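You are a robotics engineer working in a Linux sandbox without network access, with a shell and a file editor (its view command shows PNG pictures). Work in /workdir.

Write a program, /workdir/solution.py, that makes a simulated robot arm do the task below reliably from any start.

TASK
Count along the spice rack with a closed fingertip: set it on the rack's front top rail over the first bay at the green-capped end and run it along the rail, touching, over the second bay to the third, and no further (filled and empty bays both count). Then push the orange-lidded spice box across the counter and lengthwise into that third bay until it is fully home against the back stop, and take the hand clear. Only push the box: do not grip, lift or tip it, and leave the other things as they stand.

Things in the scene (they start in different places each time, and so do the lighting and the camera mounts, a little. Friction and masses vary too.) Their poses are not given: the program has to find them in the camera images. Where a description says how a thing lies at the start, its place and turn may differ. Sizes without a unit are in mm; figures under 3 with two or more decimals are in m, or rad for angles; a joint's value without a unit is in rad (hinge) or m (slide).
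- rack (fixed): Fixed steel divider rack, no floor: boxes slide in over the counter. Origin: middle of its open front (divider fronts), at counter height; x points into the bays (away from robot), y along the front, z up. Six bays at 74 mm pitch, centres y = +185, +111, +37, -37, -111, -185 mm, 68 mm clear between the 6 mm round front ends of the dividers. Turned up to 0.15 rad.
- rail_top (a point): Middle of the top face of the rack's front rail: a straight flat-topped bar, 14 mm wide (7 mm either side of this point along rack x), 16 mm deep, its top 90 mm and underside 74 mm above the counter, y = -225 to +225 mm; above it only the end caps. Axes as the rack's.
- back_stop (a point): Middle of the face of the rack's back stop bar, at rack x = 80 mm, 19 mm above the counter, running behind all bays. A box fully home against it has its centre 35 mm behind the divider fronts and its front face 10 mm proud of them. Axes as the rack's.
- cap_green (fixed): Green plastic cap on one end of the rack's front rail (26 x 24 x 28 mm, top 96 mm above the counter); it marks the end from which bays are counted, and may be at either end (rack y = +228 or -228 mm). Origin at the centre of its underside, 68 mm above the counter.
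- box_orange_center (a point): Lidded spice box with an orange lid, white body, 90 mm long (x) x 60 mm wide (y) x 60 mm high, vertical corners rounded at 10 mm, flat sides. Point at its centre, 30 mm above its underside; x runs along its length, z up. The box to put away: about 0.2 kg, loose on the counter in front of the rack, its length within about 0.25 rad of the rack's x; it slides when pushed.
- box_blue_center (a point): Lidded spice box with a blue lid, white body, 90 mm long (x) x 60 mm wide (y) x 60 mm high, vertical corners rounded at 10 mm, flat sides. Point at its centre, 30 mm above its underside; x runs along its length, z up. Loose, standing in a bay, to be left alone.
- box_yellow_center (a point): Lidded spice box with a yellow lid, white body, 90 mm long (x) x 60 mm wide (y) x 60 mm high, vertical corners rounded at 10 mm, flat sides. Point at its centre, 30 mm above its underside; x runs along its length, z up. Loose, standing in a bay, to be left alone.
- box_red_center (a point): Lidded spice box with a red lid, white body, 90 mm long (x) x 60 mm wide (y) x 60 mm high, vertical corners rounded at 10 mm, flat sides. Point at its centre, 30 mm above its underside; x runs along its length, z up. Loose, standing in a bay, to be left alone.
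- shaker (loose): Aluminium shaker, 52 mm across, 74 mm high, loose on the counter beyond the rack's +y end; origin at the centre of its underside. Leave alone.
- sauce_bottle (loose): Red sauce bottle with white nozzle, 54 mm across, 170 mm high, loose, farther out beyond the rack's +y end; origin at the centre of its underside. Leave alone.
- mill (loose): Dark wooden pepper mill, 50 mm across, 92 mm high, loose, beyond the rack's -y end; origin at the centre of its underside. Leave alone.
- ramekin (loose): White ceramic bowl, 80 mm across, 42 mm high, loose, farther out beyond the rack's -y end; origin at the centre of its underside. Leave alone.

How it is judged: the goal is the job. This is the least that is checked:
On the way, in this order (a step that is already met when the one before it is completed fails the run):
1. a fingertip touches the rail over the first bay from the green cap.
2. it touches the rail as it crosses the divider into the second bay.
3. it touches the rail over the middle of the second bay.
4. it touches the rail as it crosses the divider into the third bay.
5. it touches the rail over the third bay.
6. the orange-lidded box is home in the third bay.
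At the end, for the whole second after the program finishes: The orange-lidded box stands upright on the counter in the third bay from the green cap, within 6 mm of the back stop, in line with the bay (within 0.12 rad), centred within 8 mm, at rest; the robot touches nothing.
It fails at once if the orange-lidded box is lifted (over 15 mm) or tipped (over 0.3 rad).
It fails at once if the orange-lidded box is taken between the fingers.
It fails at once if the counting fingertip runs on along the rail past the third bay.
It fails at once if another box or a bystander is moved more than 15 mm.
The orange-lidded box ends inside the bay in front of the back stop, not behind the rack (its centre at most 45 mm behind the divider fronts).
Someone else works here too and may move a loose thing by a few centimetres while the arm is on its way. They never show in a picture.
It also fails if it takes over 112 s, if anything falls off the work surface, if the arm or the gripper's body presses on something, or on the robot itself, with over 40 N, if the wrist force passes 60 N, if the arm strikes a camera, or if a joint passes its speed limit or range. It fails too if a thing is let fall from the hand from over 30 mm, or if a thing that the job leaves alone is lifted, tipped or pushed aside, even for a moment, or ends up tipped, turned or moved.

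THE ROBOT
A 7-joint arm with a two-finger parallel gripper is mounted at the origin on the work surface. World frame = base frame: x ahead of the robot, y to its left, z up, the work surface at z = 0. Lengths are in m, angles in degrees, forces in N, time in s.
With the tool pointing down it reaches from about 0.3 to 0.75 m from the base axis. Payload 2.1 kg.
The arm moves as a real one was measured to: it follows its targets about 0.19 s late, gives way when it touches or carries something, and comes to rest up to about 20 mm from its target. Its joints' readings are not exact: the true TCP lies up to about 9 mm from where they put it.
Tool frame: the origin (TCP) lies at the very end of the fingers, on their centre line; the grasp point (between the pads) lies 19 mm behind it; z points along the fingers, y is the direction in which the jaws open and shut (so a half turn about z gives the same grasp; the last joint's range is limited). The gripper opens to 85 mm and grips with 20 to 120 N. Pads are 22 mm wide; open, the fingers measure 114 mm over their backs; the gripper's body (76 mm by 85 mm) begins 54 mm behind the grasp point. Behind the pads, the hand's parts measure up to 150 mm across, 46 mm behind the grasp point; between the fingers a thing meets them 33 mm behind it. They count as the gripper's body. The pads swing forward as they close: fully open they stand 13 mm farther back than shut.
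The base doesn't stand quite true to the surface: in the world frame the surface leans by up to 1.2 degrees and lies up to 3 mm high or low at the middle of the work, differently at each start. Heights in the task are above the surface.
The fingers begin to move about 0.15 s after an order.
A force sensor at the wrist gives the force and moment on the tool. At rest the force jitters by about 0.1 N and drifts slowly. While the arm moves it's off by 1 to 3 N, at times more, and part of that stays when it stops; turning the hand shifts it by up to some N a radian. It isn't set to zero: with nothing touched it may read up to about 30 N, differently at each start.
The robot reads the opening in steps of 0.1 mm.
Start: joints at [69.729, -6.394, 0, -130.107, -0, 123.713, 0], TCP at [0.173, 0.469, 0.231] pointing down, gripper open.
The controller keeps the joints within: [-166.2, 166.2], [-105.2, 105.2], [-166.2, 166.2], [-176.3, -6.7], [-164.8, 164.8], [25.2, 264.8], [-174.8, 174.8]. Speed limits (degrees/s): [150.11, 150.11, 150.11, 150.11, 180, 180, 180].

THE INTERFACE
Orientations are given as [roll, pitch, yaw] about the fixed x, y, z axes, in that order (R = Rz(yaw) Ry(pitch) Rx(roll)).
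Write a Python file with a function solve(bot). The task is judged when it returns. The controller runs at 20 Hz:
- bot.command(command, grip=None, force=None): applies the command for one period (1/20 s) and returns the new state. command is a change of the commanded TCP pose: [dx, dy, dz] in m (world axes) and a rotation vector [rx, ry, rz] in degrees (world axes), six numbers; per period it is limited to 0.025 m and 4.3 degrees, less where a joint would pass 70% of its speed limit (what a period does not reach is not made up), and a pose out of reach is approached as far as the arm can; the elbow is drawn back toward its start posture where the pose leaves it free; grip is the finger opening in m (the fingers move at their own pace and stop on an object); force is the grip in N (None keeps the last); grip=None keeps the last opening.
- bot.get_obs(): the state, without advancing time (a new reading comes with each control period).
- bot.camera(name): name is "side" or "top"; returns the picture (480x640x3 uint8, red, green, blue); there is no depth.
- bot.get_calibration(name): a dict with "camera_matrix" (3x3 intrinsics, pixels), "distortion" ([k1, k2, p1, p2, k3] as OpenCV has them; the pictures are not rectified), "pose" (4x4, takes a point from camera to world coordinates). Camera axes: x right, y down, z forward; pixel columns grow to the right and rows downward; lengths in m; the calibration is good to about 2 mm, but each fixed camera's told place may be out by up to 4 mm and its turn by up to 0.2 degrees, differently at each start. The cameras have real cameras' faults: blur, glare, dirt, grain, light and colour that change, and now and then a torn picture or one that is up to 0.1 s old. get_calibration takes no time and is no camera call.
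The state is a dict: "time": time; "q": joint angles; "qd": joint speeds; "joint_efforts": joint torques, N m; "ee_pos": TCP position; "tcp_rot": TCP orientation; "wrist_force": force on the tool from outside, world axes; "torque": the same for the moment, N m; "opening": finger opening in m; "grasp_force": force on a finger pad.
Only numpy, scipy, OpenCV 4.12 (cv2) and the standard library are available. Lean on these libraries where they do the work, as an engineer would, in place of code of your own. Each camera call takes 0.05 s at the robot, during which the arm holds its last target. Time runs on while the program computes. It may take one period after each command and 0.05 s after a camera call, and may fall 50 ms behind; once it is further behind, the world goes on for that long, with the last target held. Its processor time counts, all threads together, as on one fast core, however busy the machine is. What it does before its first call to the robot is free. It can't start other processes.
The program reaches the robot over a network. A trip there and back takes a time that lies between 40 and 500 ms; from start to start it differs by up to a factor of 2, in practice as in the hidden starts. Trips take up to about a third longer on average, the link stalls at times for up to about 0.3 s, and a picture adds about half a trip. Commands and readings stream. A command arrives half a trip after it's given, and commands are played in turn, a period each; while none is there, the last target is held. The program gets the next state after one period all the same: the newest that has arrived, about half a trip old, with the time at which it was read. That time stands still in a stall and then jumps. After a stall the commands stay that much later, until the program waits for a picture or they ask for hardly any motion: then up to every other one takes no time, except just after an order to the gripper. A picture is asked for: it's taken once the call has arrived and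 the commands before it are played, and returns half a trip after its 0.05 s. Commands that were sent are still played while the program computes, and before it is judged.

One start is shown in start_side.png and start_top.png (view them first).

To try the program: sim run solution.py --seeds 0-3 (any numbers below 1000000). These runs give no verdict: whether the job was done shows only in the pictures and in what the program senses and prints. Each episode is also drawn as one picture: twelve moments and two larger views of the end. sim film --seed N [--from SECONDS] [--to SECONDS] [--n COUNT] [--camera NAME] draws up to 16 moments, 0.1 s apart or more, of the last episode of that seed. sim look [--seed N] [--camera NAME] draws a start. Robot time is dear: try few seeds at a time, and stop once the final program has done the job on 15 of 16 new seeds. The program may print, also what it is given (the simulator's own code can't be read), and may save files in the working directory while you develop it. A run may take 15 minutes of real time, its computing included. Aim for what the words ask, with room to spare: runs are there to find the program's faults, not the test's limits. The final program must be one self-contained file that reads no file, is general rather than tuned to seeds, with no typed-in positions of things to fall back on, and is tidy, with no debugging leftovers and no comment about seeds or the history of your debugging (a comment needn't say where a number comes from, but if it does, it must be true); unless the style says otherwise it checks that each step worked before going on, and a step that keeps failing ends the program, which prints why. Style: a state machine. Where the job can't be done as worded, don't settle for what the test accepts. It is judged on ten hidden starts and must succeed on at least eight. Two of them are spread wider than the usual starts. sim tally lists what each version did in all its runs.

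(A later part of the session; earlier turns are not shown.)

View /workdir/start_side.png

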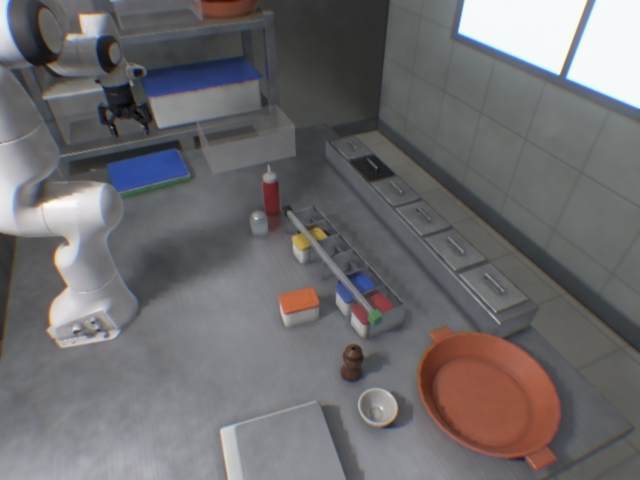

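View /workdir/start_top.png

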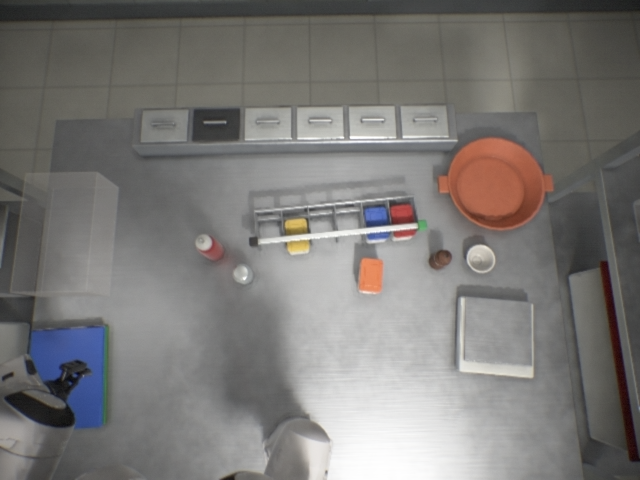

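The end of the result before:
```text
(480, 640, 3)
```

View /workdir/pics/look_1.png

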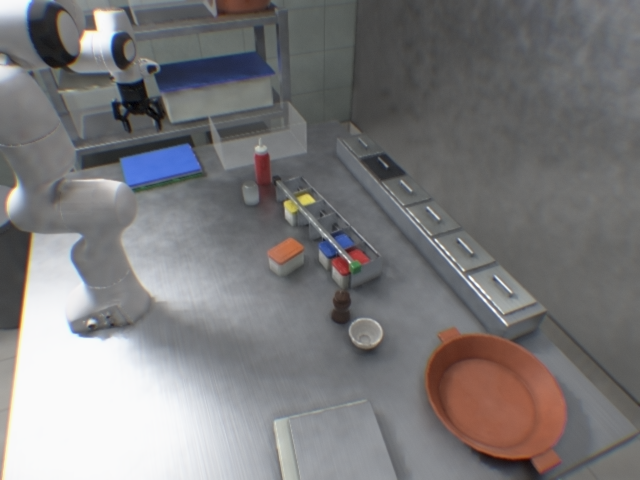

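```bash
cd /workdir; mkdir -p looks; for s in $(seq 1 20); do sim look --seed $s --camera side >/dev/null; cp pics/look_$s*.png /tmp/ 2>/dev/null; cp $(sim look --seed $s --camera side | cut -d' ' -f2) looks/side_$s.png;  cp $(sim look --seed $s --camera top | cut -d' ' -f2) looks/top_$s.png; done; python3 -c "
import cv2,numpy as np
ims=[cv2.imread('looks/top_%d.png'%i)[120:380,130:530] for i in range(1,21)]
cv2.imwrite('a.png',np.vstack([np.hstack(ims[i*4:i*4+4]) for i in range(5)]))
ims=[cv2.imread('looks/side_%d.png'%i)[130:410,160:480] for i in range(1,21)]
cv2.imwrite('b.png',np.vstack([np.hstack(ims[i*5:i*5+5]) for i in range(4)]))
"
```

View /workdir/a.png

View /workdir/b.png

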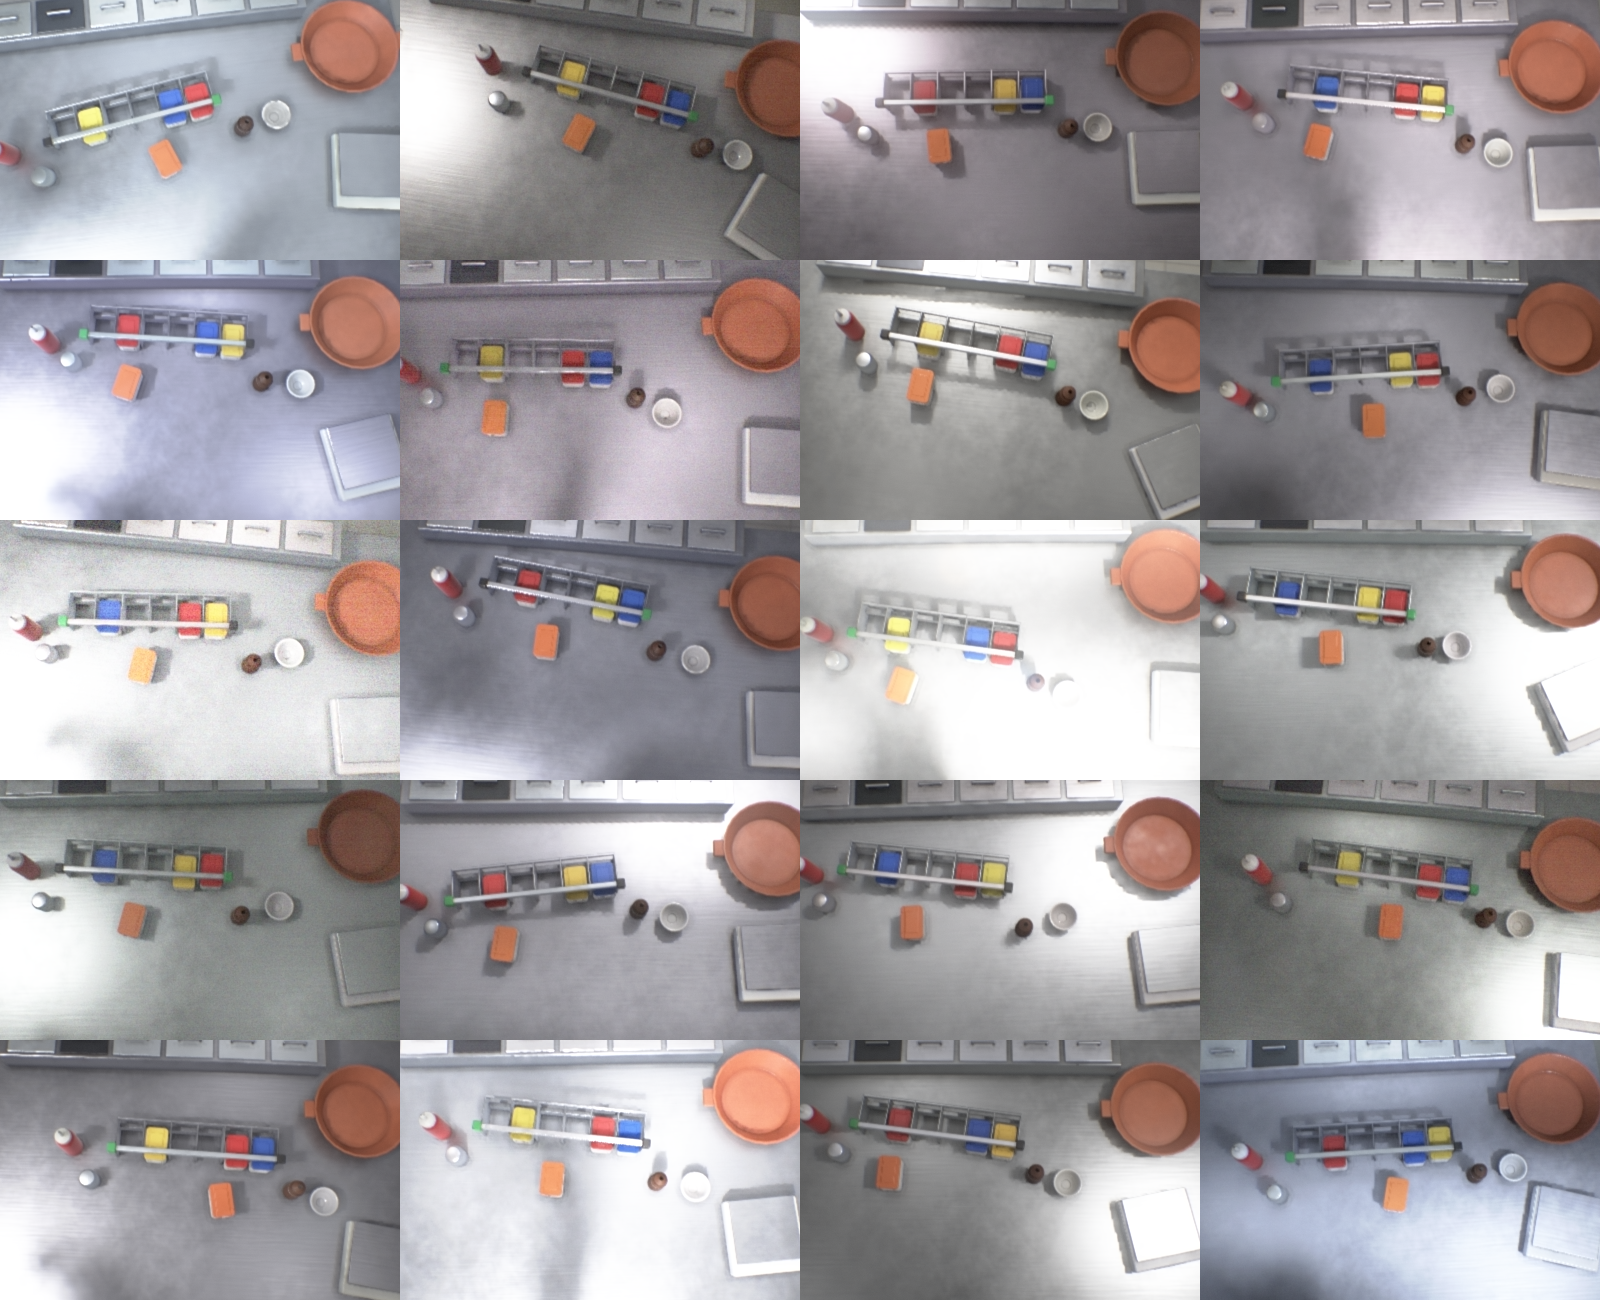

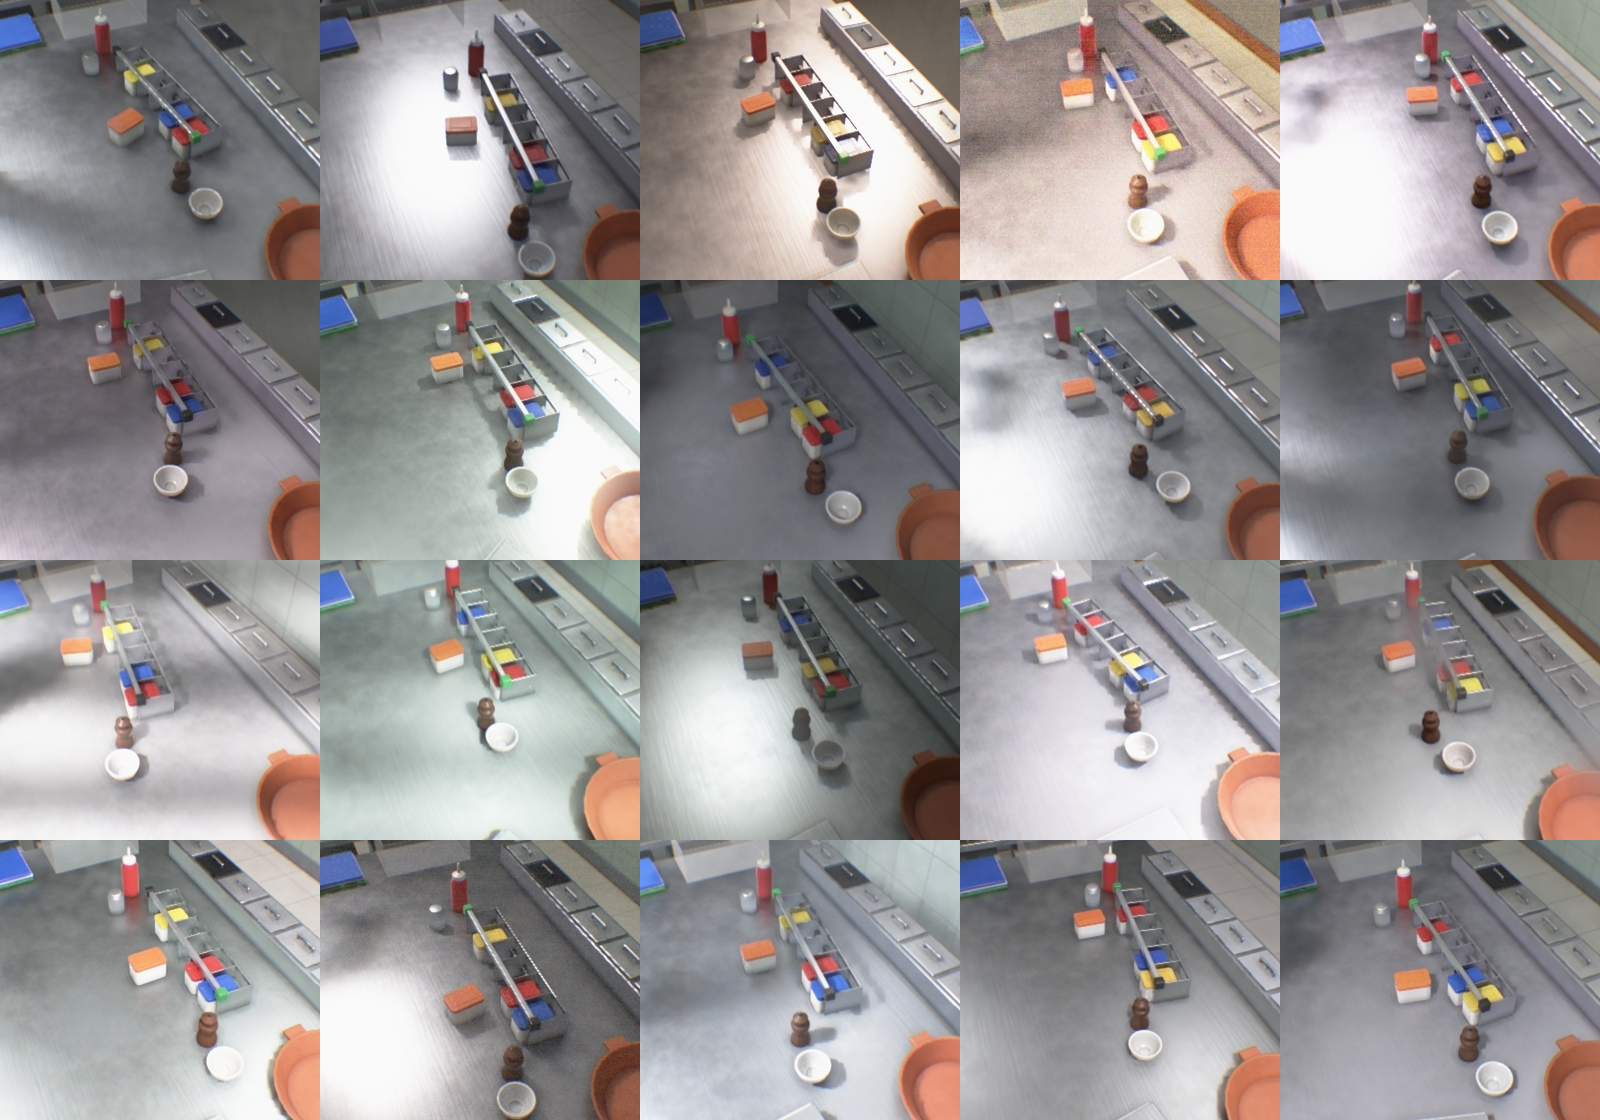

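```bash
cd /workdir; cat > probe1.py <<'E'
import numpy as np, cv2, pickle, os
from scipy.spatial.transform import Rotation as R
def solve(bot):
    o=bot.get_obs(); log=[]; shots=[]
    S={'p':o['ee_pos'].copy(),'r':R.from_euler('xyz',o['tcp_rot'],degrees=True)}
    def ori(yaw,tilt): return R.from_euler('z',yaw,degrees=True)*R.from_euler('y',-tilt,degrees=True)*R.from_euler('x',180,degrees=True)
    def step(p,r,tag):
        o=bot.command(np.r_[p-S['p'],(r*S['r'].inv()).as_rotvec(degrees=True)],grip=0.0,force=40)
        S['p']=p;S['r']=r; log.append((tag,p.copy(),r.as_rotvec(),o)); return o
    def move(p,r,T,tag,smooth=True):
        p0,r0=S['p'],S['r']; p=np.array(p,float); rv=(r*r0.inv()).as_rotvec(); n=int(T*20)
        for i in range(1,n+1):
            s=i/n
            if smooth: s=s*s*(3-2*s)
            step(p0+s*(p-p0),R.from_rotvec(s*rv)*r0,tag)
    def wait(T,tag):
        for i in range(int(T*20)): step(S['p'],S['r'],tag)
    def shot(tag,ns=('side','top')):
        for n in ns: shots.append((tag,n,bot.camera(n),bot.get_obs()))
    shot('start')
    move([.4,.25,.35],ori(30,0),1.5,'m'); move([.4,-.2,.45],ori(0,0),2,'m'); move([.28,-.55,.52],ori(-20,0),2,'m'); wait(1,'w'); shot('c0',['side'])
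    move([.28,-.55,.52],ori(-110,0),2,'m'); wait(.7,'w'); shot('c90',['side'])
    move([.28,-.55,.52],ori(-110,-35),1.5,'m'); wait(.7,'w'); shot('c90t',['side'])
    move([.36,-.3,.35],ori(0,0),2.5,'m')
    move([.40,0,.12],ori(0,0),2,'m'); wait(1.5,'w0'); shot('v')
    move([.40,0,.12],ori(0,25),1,'m'); wait(1.5,'w1'); shot('t')
    move([.40,.1,.12],ori(0,25),3,'y+',False); wait(1,'w2')
    move([.40,0,.12],ori(0,25),3,'y-',False); wait(1,'w3')
    move([.46,0,.12],ori(0,25),3,'x+',False); wait(1,'w4')
    move([.34,0,.12],ori(0,25),3,'x-',False); wait(1,'w5')
    move([.34,0,.05],ori(0,25),1,'m'); wait(1,'w6'); shot('low')
    f0=log[-1][3]['wrist_force'].copy()
    for i in range(160):
        o=step(S['p']+[0,0,-.00075],S['r'],'down')
        if o['wrist_force'][2]-f0[2]>8: break
    wait(1,'w7'); shot('touch')
    move(S['p']+[0,0,.05],S['r'],2,'up',False); wait(1,'w8')
    pickle.dump(dict(log=log,shots=shots,cal={n:bot.get_calibration(n) for n in('side','top')}),open('/workdir/data/p1.pkl','wb'))
E
sim run probe1.py --seeds 1; python3 -c "
import pickle,cv2,numpy as np
np.set_printoptions(precision=1,suppress=True,linewidth=200)
from scipy.spatial.transform import Rotation as R
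d=pickle.load(open('data/p1.pkl','rb'))
print(d['cal'])
for i,(t,p,r,o) in enumerate(d['log']):
    if i%(10 if t=='m' else 4)==0: print(i,t,round(o['time'],2),p*1e3,(o['ee_pos']-p)*1e3,(R.from_euler('xyz',o['tcp_rot'],degrees=True)*R.from_rotvec(r).inv()).as_rotvec(degrees=True),o['wrist_force'],o['opening'].__round__(4))
s=d['shots']
cv2.imwrite('a.png',np.vstack([np.hstack([s[i][2] for i in r]) for r in ([2,3,4],[5,7,11],[6,8,12])])[...,::-1])
"
```

View /workdir/a.png

```text
seed 1: ran (52.33 s)
  peaks (forces smoothed over 0.04 s; joint_speed as a share of its limit): {'wrist_N': 17.06, 'joint_speed': 0.7}
seed 1 drawn, picture: /workdir/pics/film_2_1.png
1 run
{'side': {'camera_matrix': array([[430.6,   0. , 314.2],
       [  0. , 430.6, 244.6],
       [  0. ,   0. ,   1. ]]), 'distortion': array([-0. ,  0.1, -0. ,  0. , -0. ]), 'pose': array([[ 0.9, -0.3,  0.3,  0.2],
       [-0.4, -0.6,  0.7, -0.9],
       [-0. , -0.7, -0.7,  0.9],
       [ 0. ,  0. ,  0. ,  1. ]])}, 'top': {'camera_matrix': array([[434.1,   0. , 315.6],
       [  0. , 433.6, 241.5],
       [  0. ,   0. ,   1. ]]), 'distortion': array([-0.1,  0.1, -0. ,  0. , -0. ]), 'pose': array([[-0.1, -1. ,  0.2,  0.3],
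       [-1. ,  0.1, -0. , -0.1],
       [ 0. , -0.2, -1. ,  1.2],
       [ 0. ,  0. ,  0. ,  1. ]])}}
0 m 1.05 [173.8 468.  228.9] [-0.7  0.7 -0.4] [ 0.  -0.   0.1] [ 0.9 -6.2 -2.8] 0.0854
10 m 1.57 [242.3 402.1 265.6] [-68.3  66.4 -37. ] [-0.1  0.1 12. ] [ 0.4 -5.7 -3. ] 0.0766
20 m 2.04 [351.  297.2 323.8] [-117.   131.3  -72.9] [ 0.2  0.4 22.8] [ 0.5 -5.5 -2.8] 0.0046
30 m 2.57 [400.  249.2 350.2] [-57.9  63.3 -40. ] [ 0.7 -0.  12.4] [ 1.3 -6.3 -3.5] 0.0
40 m 3.05 [400.  166.6 368.5] [ -0.6  83.8 -21.4] [ 1.4 -0.6  7.1] [ 1.2 -6.9 -2.6] 0.0
50 m 3.54 [400.    8.1 403.7] [ 10.4 189.6 -46.4] [-0.1  0.1 12.2] [-0.1 -5.5 -3.8] 0.0
60 m 4.05 [ 400.  -141.9  437.1] [ 10.6 179.5 -40. ] [ 0.1 -0.2 11.2] [ 1.  -5.4 -2.2] 0.0
70 m 4.57 [ 399.8 -200.6  450.1] [ -0.   78.4 -21.1] [ 0.8 -1.5  4.7] [ 1.1 -6.9 -2.3] 0.0
80 m 4.95 [ 377.8 -264.8  463. ] [ 21.3  71.2 -18.7] [-0.6 -1.3  3.9] [ 0.2 -7.1 -2.8] 0.0
90 m 5.56 [ 335.5 -388.1  487.6] [ 48.6 139.3 -33.1] [-1.1 -0.6  7.6] [ 1.7 -5.7 -2.5] 0.0
100 m 6.07 [ 295.5 -504.8  511. ] [ 42.5 138.9 -32. ] [-0.8 -1.   7.6] [ 0.9 -6.7 -1.8] 0.0
112 w 6.62 [ 280. -550.  520.] [ 11.9  56.9 -13.1] [-0.1 -1.4  2.3] [ 0.2 -5.9 -3.1] 0.0
116 w 6.86 [ 280. -550.  520.] [ 0.2 18.7 -6. ] [-0.  -0.9  0. ] [ 0.3 -6.1 -2.7] 0.0
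120 w 7.06 [ 280. -550.  520.] [-1.4  2.8 -5.1] [-0.1 -0.2 -0.7] [ 0.4 -6.6 -3. ] 0.0
124 w 7.27 [ 280. -550.  520.] [ 2.2 -1.8 -5.1] [-0.2 -0.3 -0.3] [ 0.6 -6.4 -3. ] 0.0
128 w 7.44 [ 280. -550.  520.] [ 4.4 -1.6 -3.7] [-0.1 -0.8  0.1] [ 0.2 -5.9 -2.6] 0.0
130 m 8.23 [ 280. -550.  520.] [ 4.  -3.9 -4.6] [-0.1 -0.6  1.3] [ 0.6 -5.9 -2.8] 0.0
140 m 8.73 [ 280. -550.  520.] [ 4.2 -3.9 -4.5] [-0.3 -0.6 17.5] [ 0.6 -6.  -2.9] 0.0
150 m 9.22 [ 280. -550.  520.] [ 4.7 -4.1 -5. ] [-0.3 -0.5 37.7] [ 1.  -5.8 -2.7] 0.0
160 m 9.72 [ 280. -550.  520.] [ 5. -4. -5.] [-0.4 -0.3 38.8] [ 0.4 -5.9 -2.6] 0.0
172 w 10.33 [ 280. -550.  520.] [ 4.8 -4.2 -4.7] [-0.4 -0.1 13. ] [ 0.8 -5.8 -2.9] 0.0
176 w 10.47 [ 280. -550.  520.] [ 4.9 -4.2 -4.6] [-0.4 -0.1  7.3] [ 0.9 -5.5 -2.9] 0.0
180 w 10.72 [ 280. -550.  520.] [ 4.5 -4.6 -4.8] [-0.4 -0.   2. ] [ 0.4 -5.6 -2.7] 0.0
190 m 11.9 [ 280. -550.  520.] [ 4.3 -5.6 -5.2] [-5.   1.6  1.1] [ 0.7 -5.5 -2.8] 0.0
200 m 12.35 [ 280. -550.  520.] [-2.   5.3  0.5] [-17.5   7.    1.2] [ 0.9 -5.5 -3. ] 0.0
210 m 12.91 [ 280. -550.  520.] [-10.4  21.4 -28.1] [-16.6   6.    0.7] [ 1.  -5.8 -2.8] 0.0
216 w 13.2 [ 280. -550.  520.] [-16.1  35.5 -38.7] [-9.7  2.8  0. ] [ 0.2 -5.6 -2.2] 0.0
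220 w 13.41 [ 280. -550.  520.] [-17.5  41.4 -44.9] [-5.7  0.9 -0.2] [ 0.3 -6.  -3.2] 0.0
224 w 13.58 [ 280. -550.  520.] [-17.9  42.7 -47.8] [-4.2  0.2 -0.4] [ 0. -6. -3.] 0.0
230 m 14.54 [ 280.8 -547.4  518.2] [-15.4  42.8 -42.8] [-3.4 -0.5 -1.5] [ 0.4 -5.6 -2.7] 0.0
240 m 15.06 [ 293.4 -508.1  491.5] [-27.6   4.6 -17.5] [  2.5   2.6 -18.1] [ 0.3 -5.5 -2.7] 0.0
250 m 15.53 [ 315.2 -440.   445.2] [-34.9 -43.9  16.8] [  9.6   5.2 -36.3] [ 0.  -5.6 -2.4] 0.0
260 m 16.07 [ 338.5 -367.   395.6] [-32.6 -51.9  23.8] [ 13.    5.3 -38.5] [-0.3 -7.1 -3.7] 0.0
270 m 16.57 [ 355.7 -313.3  359.1] [-25.5 -26.    7.1] [ 11.6   4.9 -29.8] [ 0.7 -5.3 -3.1] 0.0
280 m 17.06 [ 360.6 -295.2  346.3] [-17.8  18.2 -21.8] [  6.1   1.4 -10.9] [ 0.3 -5.9 -3.3] 0.0
290 m 17.52 [ 369.9 -225.5  292.9] [-24.4 -24.1  14.6] [ 3.1 -0.9 -1. ] [ 0.8 -6.  -2.9] 0.0
300 m 18.07 [ 384.5 -116.5  209.3] [-30.  -83.9  56.9] [ 3.3 -1.   1.2] [ 1.1 -5.8 -1.9] 0.0
310 m 18.57 [396.8 -24.3 138.7] [-29.8 -68.3  50.2] [ 2.7 -1.3  1.2] [-0.2 -6.6 -2.5] 0.0
320 w0 18.98 [400.   0. 120.] [-26.6  -8.7   6.9] [ 1.4 -1.9  1.1] [-0.  -5.3 -3. ] 0.0
324 w0 19.22 [400.   0. 120.] [-22.3  27.5 -21. ] [ 2.  -2.   0.8] [ 0.9 -5.8 -2.9] 0.0
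328 w0 19.39 [400.   0. 120.] [-22.2  42.9 -35.9] [ 2.2 -1.7  0.7] [ 1.  -6.4 -3.3] 0.0
332 w0 19.59 [400.   0. 120.] [-23.4  49.1 -43.3] [ 2.4 -1.4  0.7] [ 0.5 -6.  -3.2] 0.0
336 w0 19.87 [400.   0. 120.] [-22.6  47.9 -42.5] [ 2.4 -1.5  0.7] [ 0.7 -6.3 -3. ] 0.0
340 w0 20.07 [400.   0. 120.] [-22.1  47.9 -41.6] [ 2.3 -1.5  0.7] [ 0.3 -6.3 -2.7] 0.0
344 w0 20.27 [400.   0. 120.] [-22.   48.1 -41.1] [ 2.3 -1.5  0.7] [ 0.5 -6.  -3. ] 0.0
350 m 21.76 [400.   0. 120.] [-21.9  48.2 -41.3] [2.4 0.1 0.7] [ 0.6 -6.2 -2.8] 0.0
360 m 22.26 [400.   0. 120.] [-16.1  48.7 -40. ] [ 2.2 14.9  1.2] [ 1.3 -5.9 -2.5] 0.0
368 w1 22.68 [400.   0. 120.] [-10.5  53.8 -44.9] [ 2.5 10.   0.4] [ 1.  -6.2 -2.9] 0.0
372 w1 22.83 [400.   0. 120.] [-13.2  52.7 -41.5] [2.3 4.6 0.5] [ 0.2 -5.9 -2.7] 0.0
376 w1 22.98 [400.   0. 120.] [-15.8  52.4 -40.1] [2.5 1.5 0.5] [ 0.2 -6.2 -2.6] 0.0
380 w1 23.21 [400.   0. 120.] [-17.7  52.9 -41.8] [2.6 0.4 0.7] [ 0.7 -5.9 -2.9] 0.0
384 w1 23.36 [400.   0. 120.] [-17.9  52.8 -42.3] [2.5 0.4 0.6] [ 0.5 -6.  -2.9] 0.0
388 w1 23.66 [400.   0. 120.] [-17.8  52.4 -42.3] [2.5 0.4 0.6] [ 0.7 -6.2 -2.8] 0.0
392 w1 23.86 [400.   0. 120.] [-17.8  52.4 -42.3] [2.5 0.4 0.6] [ 0.5 -6.  -2.8] 0.0
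396 w1 24.07 [400.   0. 120.] [-17.8  52.4 -42.3] [2.5 0.4 0.6] [ 0.6 -6.  -2.8] 0.0
400 y+ 25.48 [400.   5. 120.] [-17.8  47.4 -42.3] [2.5 0.4 0.6] [ 0.7 -6.1 -2.9] 0.0
404 y+ 25.67 [400.   11.7 120. ] [-17.8  40.8 -42.3] [2.5 0.4 0.6] [ 0.8 -6.  -2.8] 0.0
408 y+ 25.89 [400.   18.3 120. ] [-17.8  34.1 -42.3] [2.5 0.4 0.6] [ 0.7 -5.9 -2.8] 0.0
412 y+ 26.07 [400.  25. 120.] [-18.8  28.5 -42.5] [2.6 0.5 0.4] [ 1.  -6.5 -2.9] 0.0
416 y+ 26.23 [400.   31.7 120. ] [-20.5  26.7 -42.4] [2.6 0.5 0.4] [ 0.9 -6.3 -3.1] 0.0
420 y+ 26.44 [400.   38.3 120. ] [-21.8  27.5 -42.2] [2.7 0.4 0.5] [ 0.4 -6.1 -3. ] 0.0
424 y+ 26.68 [400.  45. 120.] [-21.6  28.3 -41.9] [2.7 0.4 0.5] [ 0.4 -6.4 -2.7] 0.0
428 y+ 26.8 [400.   51.7 120. ] [-21.5  25.6 -41.9] [2.7 0.4 0.5] [ 0.3 -6.4 -2.7] 0.0
432 y+ 27.07 [400.   58.3 120. ] [-21.4  27.5 -41.9] [2.6 0.4 0.5] [ 0.5 -6.  -2.6] 0.0
436 y+ 27.29 [400.  65. 120.] [-21.2  28.1 -41.7] [2.6 0.3 0.5] [ 0.4 -6.  -3. ] 0.0
440 y+ 27.49 [400.   71.7 120. ] [-21.   27.8 -41.6] [2.6 0.3 0.5] [ 0.4 -6.3 -2.9] 0.0
444 y+ 27.57 [400.   78.3 120. ] [-21.   23.8 -41.6] [2.5 0.3 0.5] [ 0.6 -6.  -2.8] 0.0
448 y+ 27.86 [400.  85. 120.] [-20.8  26.3 -41.5] [2.5 0.2 0.5] [ 0.6 -6.  -2.9] 0.0
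452 y+ 28.09 [400.   91.7 120. ] [-20.6  27.2 -41.4] [2.5 0.2 0.6] [ 0.8 -6.  -2.7] 0.0
456 y+ 28.23 [400.   98.3 120. ] [-20.6  25.2 -41.4] [2.5 0.2 0.6] [ 0.8 -6.3 -3. ] 0.0
460 w2 28.47 [400. 100. 120.] [-20.5  31.3 -41.4] [2.6 0.2 0.6] [ 0.9 -6.3 -2.7] 0.0
464 w2 28.63 [400. 100. 120.] [-20.5  36.9 -41.5] [2.6 0.3 0.6] [ 0.4 -6.4 -3. ] 0.0
468 w2 28.89 [400. 100. 120.] [-20.4  45.8 -41.7] [2.7 0.3 0.7] [ 0.5 -6.  -2.6] 0.0
472 w2 29.02 [400. 100. 120.] [-19.8  48.7 -42. ] [2.8 0.4 0.8] [ 0.8 -5.9 -2.8] 0.0
476 w2 29.27 [400. 100. 120.] [-19.6  48.8 -43. ] [2.7 0.4 0.7] [ 0.5 -5.9 -2.8] 0.0
480 y- 29.48 [400.  95. 120.] [-19.6  53.7 -43. ] [2.7 0.4 0.7] [ 0.5 -6.  -2.8] 0.0
484 y- 29.69 [400.   88.3 120. ] [-19.6  60.4 -43. ] [2.7 0.4 0.7] [ 0.6 -6.  -2.9] 0.0
488 y- 29.88 [400.   81.7 120. ] [-19.6  67.1 -43. ] [2.7 0.4 0.7] [ 0.5 -6.  -2.9] 0.0
492 y- 29.98 [400.  75. 120.] [-19.2  73.7 -42.8] [2.6 0.4 0.8] [ 0.2 -5.9 -2.9] 0.0
496 y- 30.28 [400.   68.3 120. ] [-15.5  73.5 -44.1] [2.  0.3 1.5] [ 0.5 -6.1 -2.8] 0.0
500 y- 30.49 [400.   61.7 120. ] [-15.   72.  -46.9] [1.5 0.5 1.4] [ 1.  -5.9 -3.2] 0.0
504 y- 30.68 [400.  55. 120.] [-14.8  71.9 -48.2] [1.3 0.6 1.4] [ 0.7 -5.9 -2.8] 0.0
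508 y- 30.83 [400.   48.3 120. ] [-14.6  74.  -48.1] [1.3 0.6 1.4] [ 0.6 -6.3 -2.7] 0.0
512 y- 31.08 [400.   41.7 120. ] [-14.3  72.1 -47.6] [1.2 0.5 1.4] [ 0.8 -6.  -3.1] 0.0
516 y- 31.24 [400.  35. 120.] [-14.3  73.1 -47.4] [1.2 0.5 1.4] [ 0.4 -6.1 -2.6] 0.0
520 y- 31.48 [400.   28.3 120. ] [-14.3  71.4 -47.3] [1.1 0.5 1.4] [ 0.5 -5.9 -2.8] 0.0
524 y- 31.68 [400.   21.7 120. ] [-14.3  71.1 -47.1] [1.1 0.6 1.4] [ 0.4 -6.1 -3.2] 0.0
528 y- 31.88 [400.  15. 120.] [-14.3  70.7 -47. ] [1.1 0.6 1.4] [ 0.5 -6.1 -2.8] 0.0
532 y- 32.02 [400.    8.3 120. ] [-14.2  72.5 -46.9] [1.  0.6 1.4] [ 0.4 -6.1 -2.9] 0.0
536 y- 32.29 [400.    1.7 120. ] [-13.9  68.6 -46.6] [1.  0.6 1.3] [ 0.5 -6.1 -2.7] 0.0
540 w3 32.48 [400.   0. 120.] [-13.5  62.3 -46.3] [0.9 0.6 1.2] [ 0.1 -5.9 -3. ] 0.0
544 w3 32.6 [400.   0. 120.] [-13.2  57.1 -46.1] [0.9 0.6 1. ] [ 0.6 -6.4 -3. ] 0.0
548 w3 32.89 [400.   0. 120.] [-13.8  48.  -46. ] [1.3 0.7 0.2] [ 0.6 -6.2 -2.5] 0.0
552 w3 33.09 [400.   0. 120.] [-14.3  47.4 -45.7] [1.5 0.6 0.1] [ 0.2 -6.3 -2.8] 0.0
556 w3 33.26 [400.   0. 120.] [-14.5  47.9 -45.6] [1.5 0.6 0.2] [ 0.5 -6.1 -2.7] 0.0
560 x+ 33.49 [403.   0. 120.] [-17.4  48.  -45.6] [1.5 0.6 0.2] [ 0.4 -6.1 -2.7] 0.0
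564 x+ 33.67 [407.   0. 120.] [-21.4  48.  -45.6] [1.5 0.6 0.2] [ 0.4 -6.2 -2.8] 0.0
568 x+ 33.83 [411.   0. 120.] [-25.4  48.  -45.6] [1.5 0.6 0.2] [ 0.4 -6.1 -2.8] 0.0
572 x+ 34.06 [415.   0. 120.] [-28.8  47.5 -45.6] [1.4 0.6 0.5] [ 0.6 -6.2 -2.7] 0.0
576 x+ 34.28 [419.   0. 120.] [-31.6  46.3 -45.4] [1.3 0.5 0.8] [ 0.2 -6.2 -2.8] 0.0
580 x+ 34.48 [423.   0. 120.] [-32.4  46.1 -43.9] [1.3 0.3 1.1] [ 0.5 -6.1 -2.8] 0.0
584 x+ 34.69 [427.   0. 120.] [-31.7  46.1 -41.6] [ 1.4 -0.1  1.4] [ 0.3 -6.3 -2.8] 0.0
588 x+ 34.85 [431.   0. 120.] [-32.6  46.4 -40.1] [ 1.5 -0.4  1.4] [ 0.5 -6.2 -2.9] 0.0
592 x+ 35.07 [435.   0. 120.] [-32.7  46.3 -39.3] [ 1.5 -0.6  1.4] [ 0.6 -6.2 -2.7] 0.0
596 x+ 35.29 [439.   0. 120.] [-32.2  46.2 -39. ] [ 1.4 -0.8  1.4] [ 0.4 -6.2 -3.1] 0.0
600 x+ 35.46 [443.   0. 120.] [-32.6  46.  -38.8] [ 1.3 -0.9  1.4] [ 0.5 -6.  -2.6] 0.0
604 x+ 35.6 [447.   0. 120.] [-33.6  45.8 -38.6] [ 1.3 -1.   1.4] [ 0.4 -6.3 -2.6] 0.0
608 x+ 35.89 [451.   0. 120.] [-31.6  45.8 -38.4] [ 1.3 -1.2  1.4] [ 0.2 -6.2 -2.6] 0.0
612 x+ 36.06 [455.   0. 120.] [-32.2  45.9 -38.4] [ 1.3 -1.2  1.4] [ 0.5 -6.2 -2.8] 0.0
616 x+ 36.29 [459.   0. 120.] [-31.6  46.1 -38.4] [ 1.3 -1.2  1.4] [ 0.5 -5.8 -2.7] 0.0
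620 w4 36.48 [460.   0. 120.] [-28.7  46.3 -38.5] [ 1.4 -1.2  1.4] [ 0.5 -6.2 -2.9] 0.0
624 w4 36.68 [460.   0. 120.] [-24.7  46.5 -38.5] [ 1.4 -1.2  1.4] [ 0.4 -6.4 -2.5] 0.0
628 w4 36.89 [460.   0. 120.] [-20.7  46.6 -38.6] [ 1.4 -1.2  1.4] [ 0.2 -6.3 -2.7] 0.0
632 w4 37.08 [460.   0. 120.] [-19.3  46.1 -38.9] [ 1.3 -1.2  1.3] [ 0.4 -6.3 -2.6] 0.0
636 w4 37.24 [460.   0. 120.] [-19.3  46.  -39.2] [ 1.3 -1.2  1.4] [ 0.5 -6.2 -2.7] 0.0
640 x- 37.44 [454.   0. 120.] [-13.3  46.1 -39.2] [ 1.3 -1.2  1.4] [ 0.5 -6.1 -2.8] 0.0
644 x- 37.66 [446.   0. 120.] [ -5.3  46.1 -39.2] [ 1.3 -1.2  1.4] [ 0.4 -6.1 -2.8] 0.0
648 x- 37.88 [438.   0. 120.] [  2.7  46.2 -39.2] [ 1.3 -1.2  1.4] [ 0.4 -6.3 -2.9] 0.0
652 x- 38.08 [430.   0. 120.] [  9.8  46.1 -39.5] [ 1.5 -1.1  0.6] [ 0.4 -6.2 -3. ] 0.0
656 x- 38.28 [422.   0. 120.] [ 12.   47.4 -42.4] [ 1.3 -0.6  0.3] [ 1.3 -6.3 -2.7] 0.0
660 x- 38.45 [414.   0. 120.] [ 13.   48.4 -45.6] [ 1.1 -0.   0.3] [ 0.5 -5.5 -2.8] 0.0
664 x- 38.66 [406.   0. 120.] [ 11.9  50.  -47.6] [1.2 0.5 0.3] [ 0.5 -5.8 -2.6] 0.0
668 x- 38.85 [398.   0. 120.] [ 12.   50.5 -47.8] [1.3 0.7 0.4] [ 0.9 -6.5 -2.9] 0.0
672 x- 38.92 [390.   0. 120.] [ 17.4  50.5 -47.6] [1.4 0.7 0.4] [ 0.4 -6.2 -2.9] 0.0
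676 x- 39.28 [382.   0. 120.] [ 10.4  50.4 -47.4] [1.5 0.7 0.4] [ 0.1 -6.  -2.8] 0.0
680 x- 39.4 [374.   0. 120.] [ 15.   49.6 -47.2] [1.5 0.7 0.4] [-0.1 -6.  -2.7] 0.0
684 x- 39.66 [366.   0. 120.] [ 17.1  47.2 -45.9] [1.3 0.5 0.1] [ 0.6 -6.3 -2.9] 0.0
688 x- 39.81 [358.   0. 120.] [ 19.6  47.4 -45. ] [1.1 0.3 0.2] [ 0.6 -5.7 -2.6] 0.0
692 x- 40.09 [350.   0. 120.] [ 17.1  47.1 -43.4] [0.9 0.  0.2] [ 0.2 -6.3 -3.2] 0.0
696 x- 40.28 [342.   0. 120.] [ 18.3  46.3 -42. ] [ 0.7 -0.3  0.2] [ 0.6 -5.8 -2.8] 0.0
700 w5 40.48 [340.   0. 120.] [ 14.   45.  -40.3] [ 0.5 -0.7  0.2] [ 0.5 -6.2 -2.9] 0.0
704 w5 40.67 [340.   0. 120.] [  8.2  42.9 -37.8] [-0.  -1.3  0.2] [ 0.4 -6.3 -3. ] 0.0
708 w5 40.86 [340.   0. 120.] [  3.2  40.1 -35.1] [-0.6 -2.   0.1] [ 0.5 -5.9 -2.5] 0.0
712 w5 41.09 [340.   0. 120.] [ -6.7  42.  -36.6] [ 0.1 -1.8  0.2] [ 0.5 -5.9 -2.6] 0.0
716 w5 41.21 [340.   0. 120.] [-11.1  47.6 -39.4] [ 1.8 -1.   0.4] [ 0.6 -6.6 -2.8] 0.0
720 m 41.42 [340.    0.  115.7] [-12.9  52.4 -36. ] [ 2.9 -0.7  0.5] [ 0.3 -6.4 -2.6] 0.0
730 m 41.96 [340.    0.   69.7] [-13.   51.9  10. ] [ 2.8 -0.7  0.5] [ 0.4 -5.9 -2.3] 0.0
740 w6 42.41 [340.   0.  50.] [-13.5  44.   -0.3] [ 1.1 -0.5  1.5] [ 0.4 -6.2 -2.6] 0.0
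744 w6 42.67 [340.   0.  50.] [-18.1  46.4 -26.7] [ 1.6 -0.   1.8] [ 0.2 -5.9 -2.8] 0.0
748 w6 42.89 [340.   0.  50.] [-19.3  47.7 -39.3] [1.6 0.2 1.9] [ 0.3 -6.  -3.2] 0.0
752 w6 43.05 [340.   0.  50.] [-18.9  48.4 -40.8] [1.7 0.2 1.8] [ 0.5 -6.3 -2.7] 0.0
756 w6 43.29 [340.   0.  50.] [-18.4  48.5 -40.7] [1.7 0.2 1.7] [ 0.4 -6.  -2.7] 0.0
760 down 44.67 [340.    0.   47.8] [-18.4  48.5 -38.5] [1.7 0.2 1.7] [ 0.3 -6.1 -2.6] 0.0
764 down 44.8 [340.    0.   44.8] [-18.4  48.5 -35.5] [1.7 0.2 1.7] [ 0.4 -6.1 -2.6] 0.0
768 down 45.07 [340.    0.   41.7] [-18.   48.5 -32.5] [1.8 0.1 1.8] [ 0.4 -6.  -2.6] 0.0
772 down 45.25 [340.    0.   38.7] [-17.7  47.7 -30.8] [ 1.7 -0.   1.9] [-3.1 -5.7  3.1] -0.0
776 down 45.47 [340.    0.   35.7] [-17.8  47.8 -27.8] [ 1.4 -0.3  1.8] [-4.1 -6.   6.4] -0.0
780 w7 45.66 [340.    0.   35.7] [-17.8  47.9 -27.9] [ 1.2 -0.7  1.9] [-4.9 -6.2  8.8] -0.0
784 w7 45.82 [340.    0.   35.7] [-17.9  47.9 -27.9] [ 1.2 -1.   2. ] [-5.6 -6.4 11.4] -0.0
788 w7 46.07 [340.    0.   35.7] [-18.   48.  -27.8] [ 1.  -1.4  2.1] [-6.3 -6.3 13. ] -0.0
792 w7 46.18 [340.    0.   35.7] [-18.   48.  -27.8] [ 1.  -1.5  2.1] [-6.3 -6.3 13. ] -0.0
796 w7 46.45 [340.    0.   35.7] [-18.   48.  -27.8] [ 1.  -1.5  2.1] [-6.5 -6.3 13. ] -0.0
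800 up 47.85 [340.    0.   40.7] [-18.   48.  -32.8] [ 1.  -1.5  2.1] [-6.3 -6.3 13. ] -0.0
804 up 48.04 [340.    0.   45.7] [-18.   48.  -37.8] [ 1.  -1.5  2.1] [-6.2 -6.1 13. ] -0.0
808 up 48.23 [340.    0.   50.7] [-18.   48.  -42.8] [ 1.  -1.5  2.1] [-6.1 -6.2 12.7] -0.0
812 up 48.46 [340.    0.   55.7] [-18.   48.  -47.6] [ 1.  -1.5  2. ] [-2.6 -7.1  5.1] -0.0
816 up 48.58 [340.    0.   60.7] [-17.9  47.9 -52.3] [ 1.  -1.4  1.9] [ 0.2 -6.1 -2.5] -0.0
820 up 48.83 [340.    0.   65.7] [-16.   47.8 -53.7] [ 1.2 -1.3  0.9] [ 0.5 -6.1 -2.7] 0.0
824 up 49.0 [340.    0.   70.7] [-14.8  48.3 -54.4] [ 1.4 -1.4  0.5] [ 0.7 -6.2 -2.6] 0.0
828 up 49.22 [340.    0.   75.8] [-13.6  48.  -54.2] [ 1.4 -1.4  0.3] [ 0.6 -6.1 -2.7] 0.0
832 up 49.43 [340.    0.   80.7] [-12.6  47.5 -53.9] [ 1.3 -1.4  0.2] [ 0.5 -6.5 -3. ] 0.0
836 up 49.63 [340.    0.   85.8] [-11.8  47.1 -53.8] [ 1.2 -1.4  0.2] [ 0.1 -6.3 -2.7] 0.0
840 w8 49.87 [340.    0.   85.8] [-11.4  46.8 -49.4] [ 1.1 -1.4  0.1] [ 0.5 -6.3 -2.6] 0.0
844 w8 50.02 [340.    0.   85.8] [-11.3  47.  -45.7] [ 1.1 -1.4  0.1] [ 0.4 -5.8 -2.8] 0.0
848 w8 50.2 [340.    0.   85.8] [-11.1  47.  -41.3] [ 1.1 -1.4  0.1] [ 0.3 -6.3 -2.7] 0.0
852 w8 50.45 [340.    0.   85.8] [-10.5  46.7 -39.1] [ 1.2 -1.5  0. ] [ 0.4 -6.1 -2.5] 0.0
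856 w8 50.66 [340.    0.   85.8] [-10.8  46.9 -39.2] [ 1.2 -1.5  0. ] [ 0.4 -6.2 -2.3] 0.0
```

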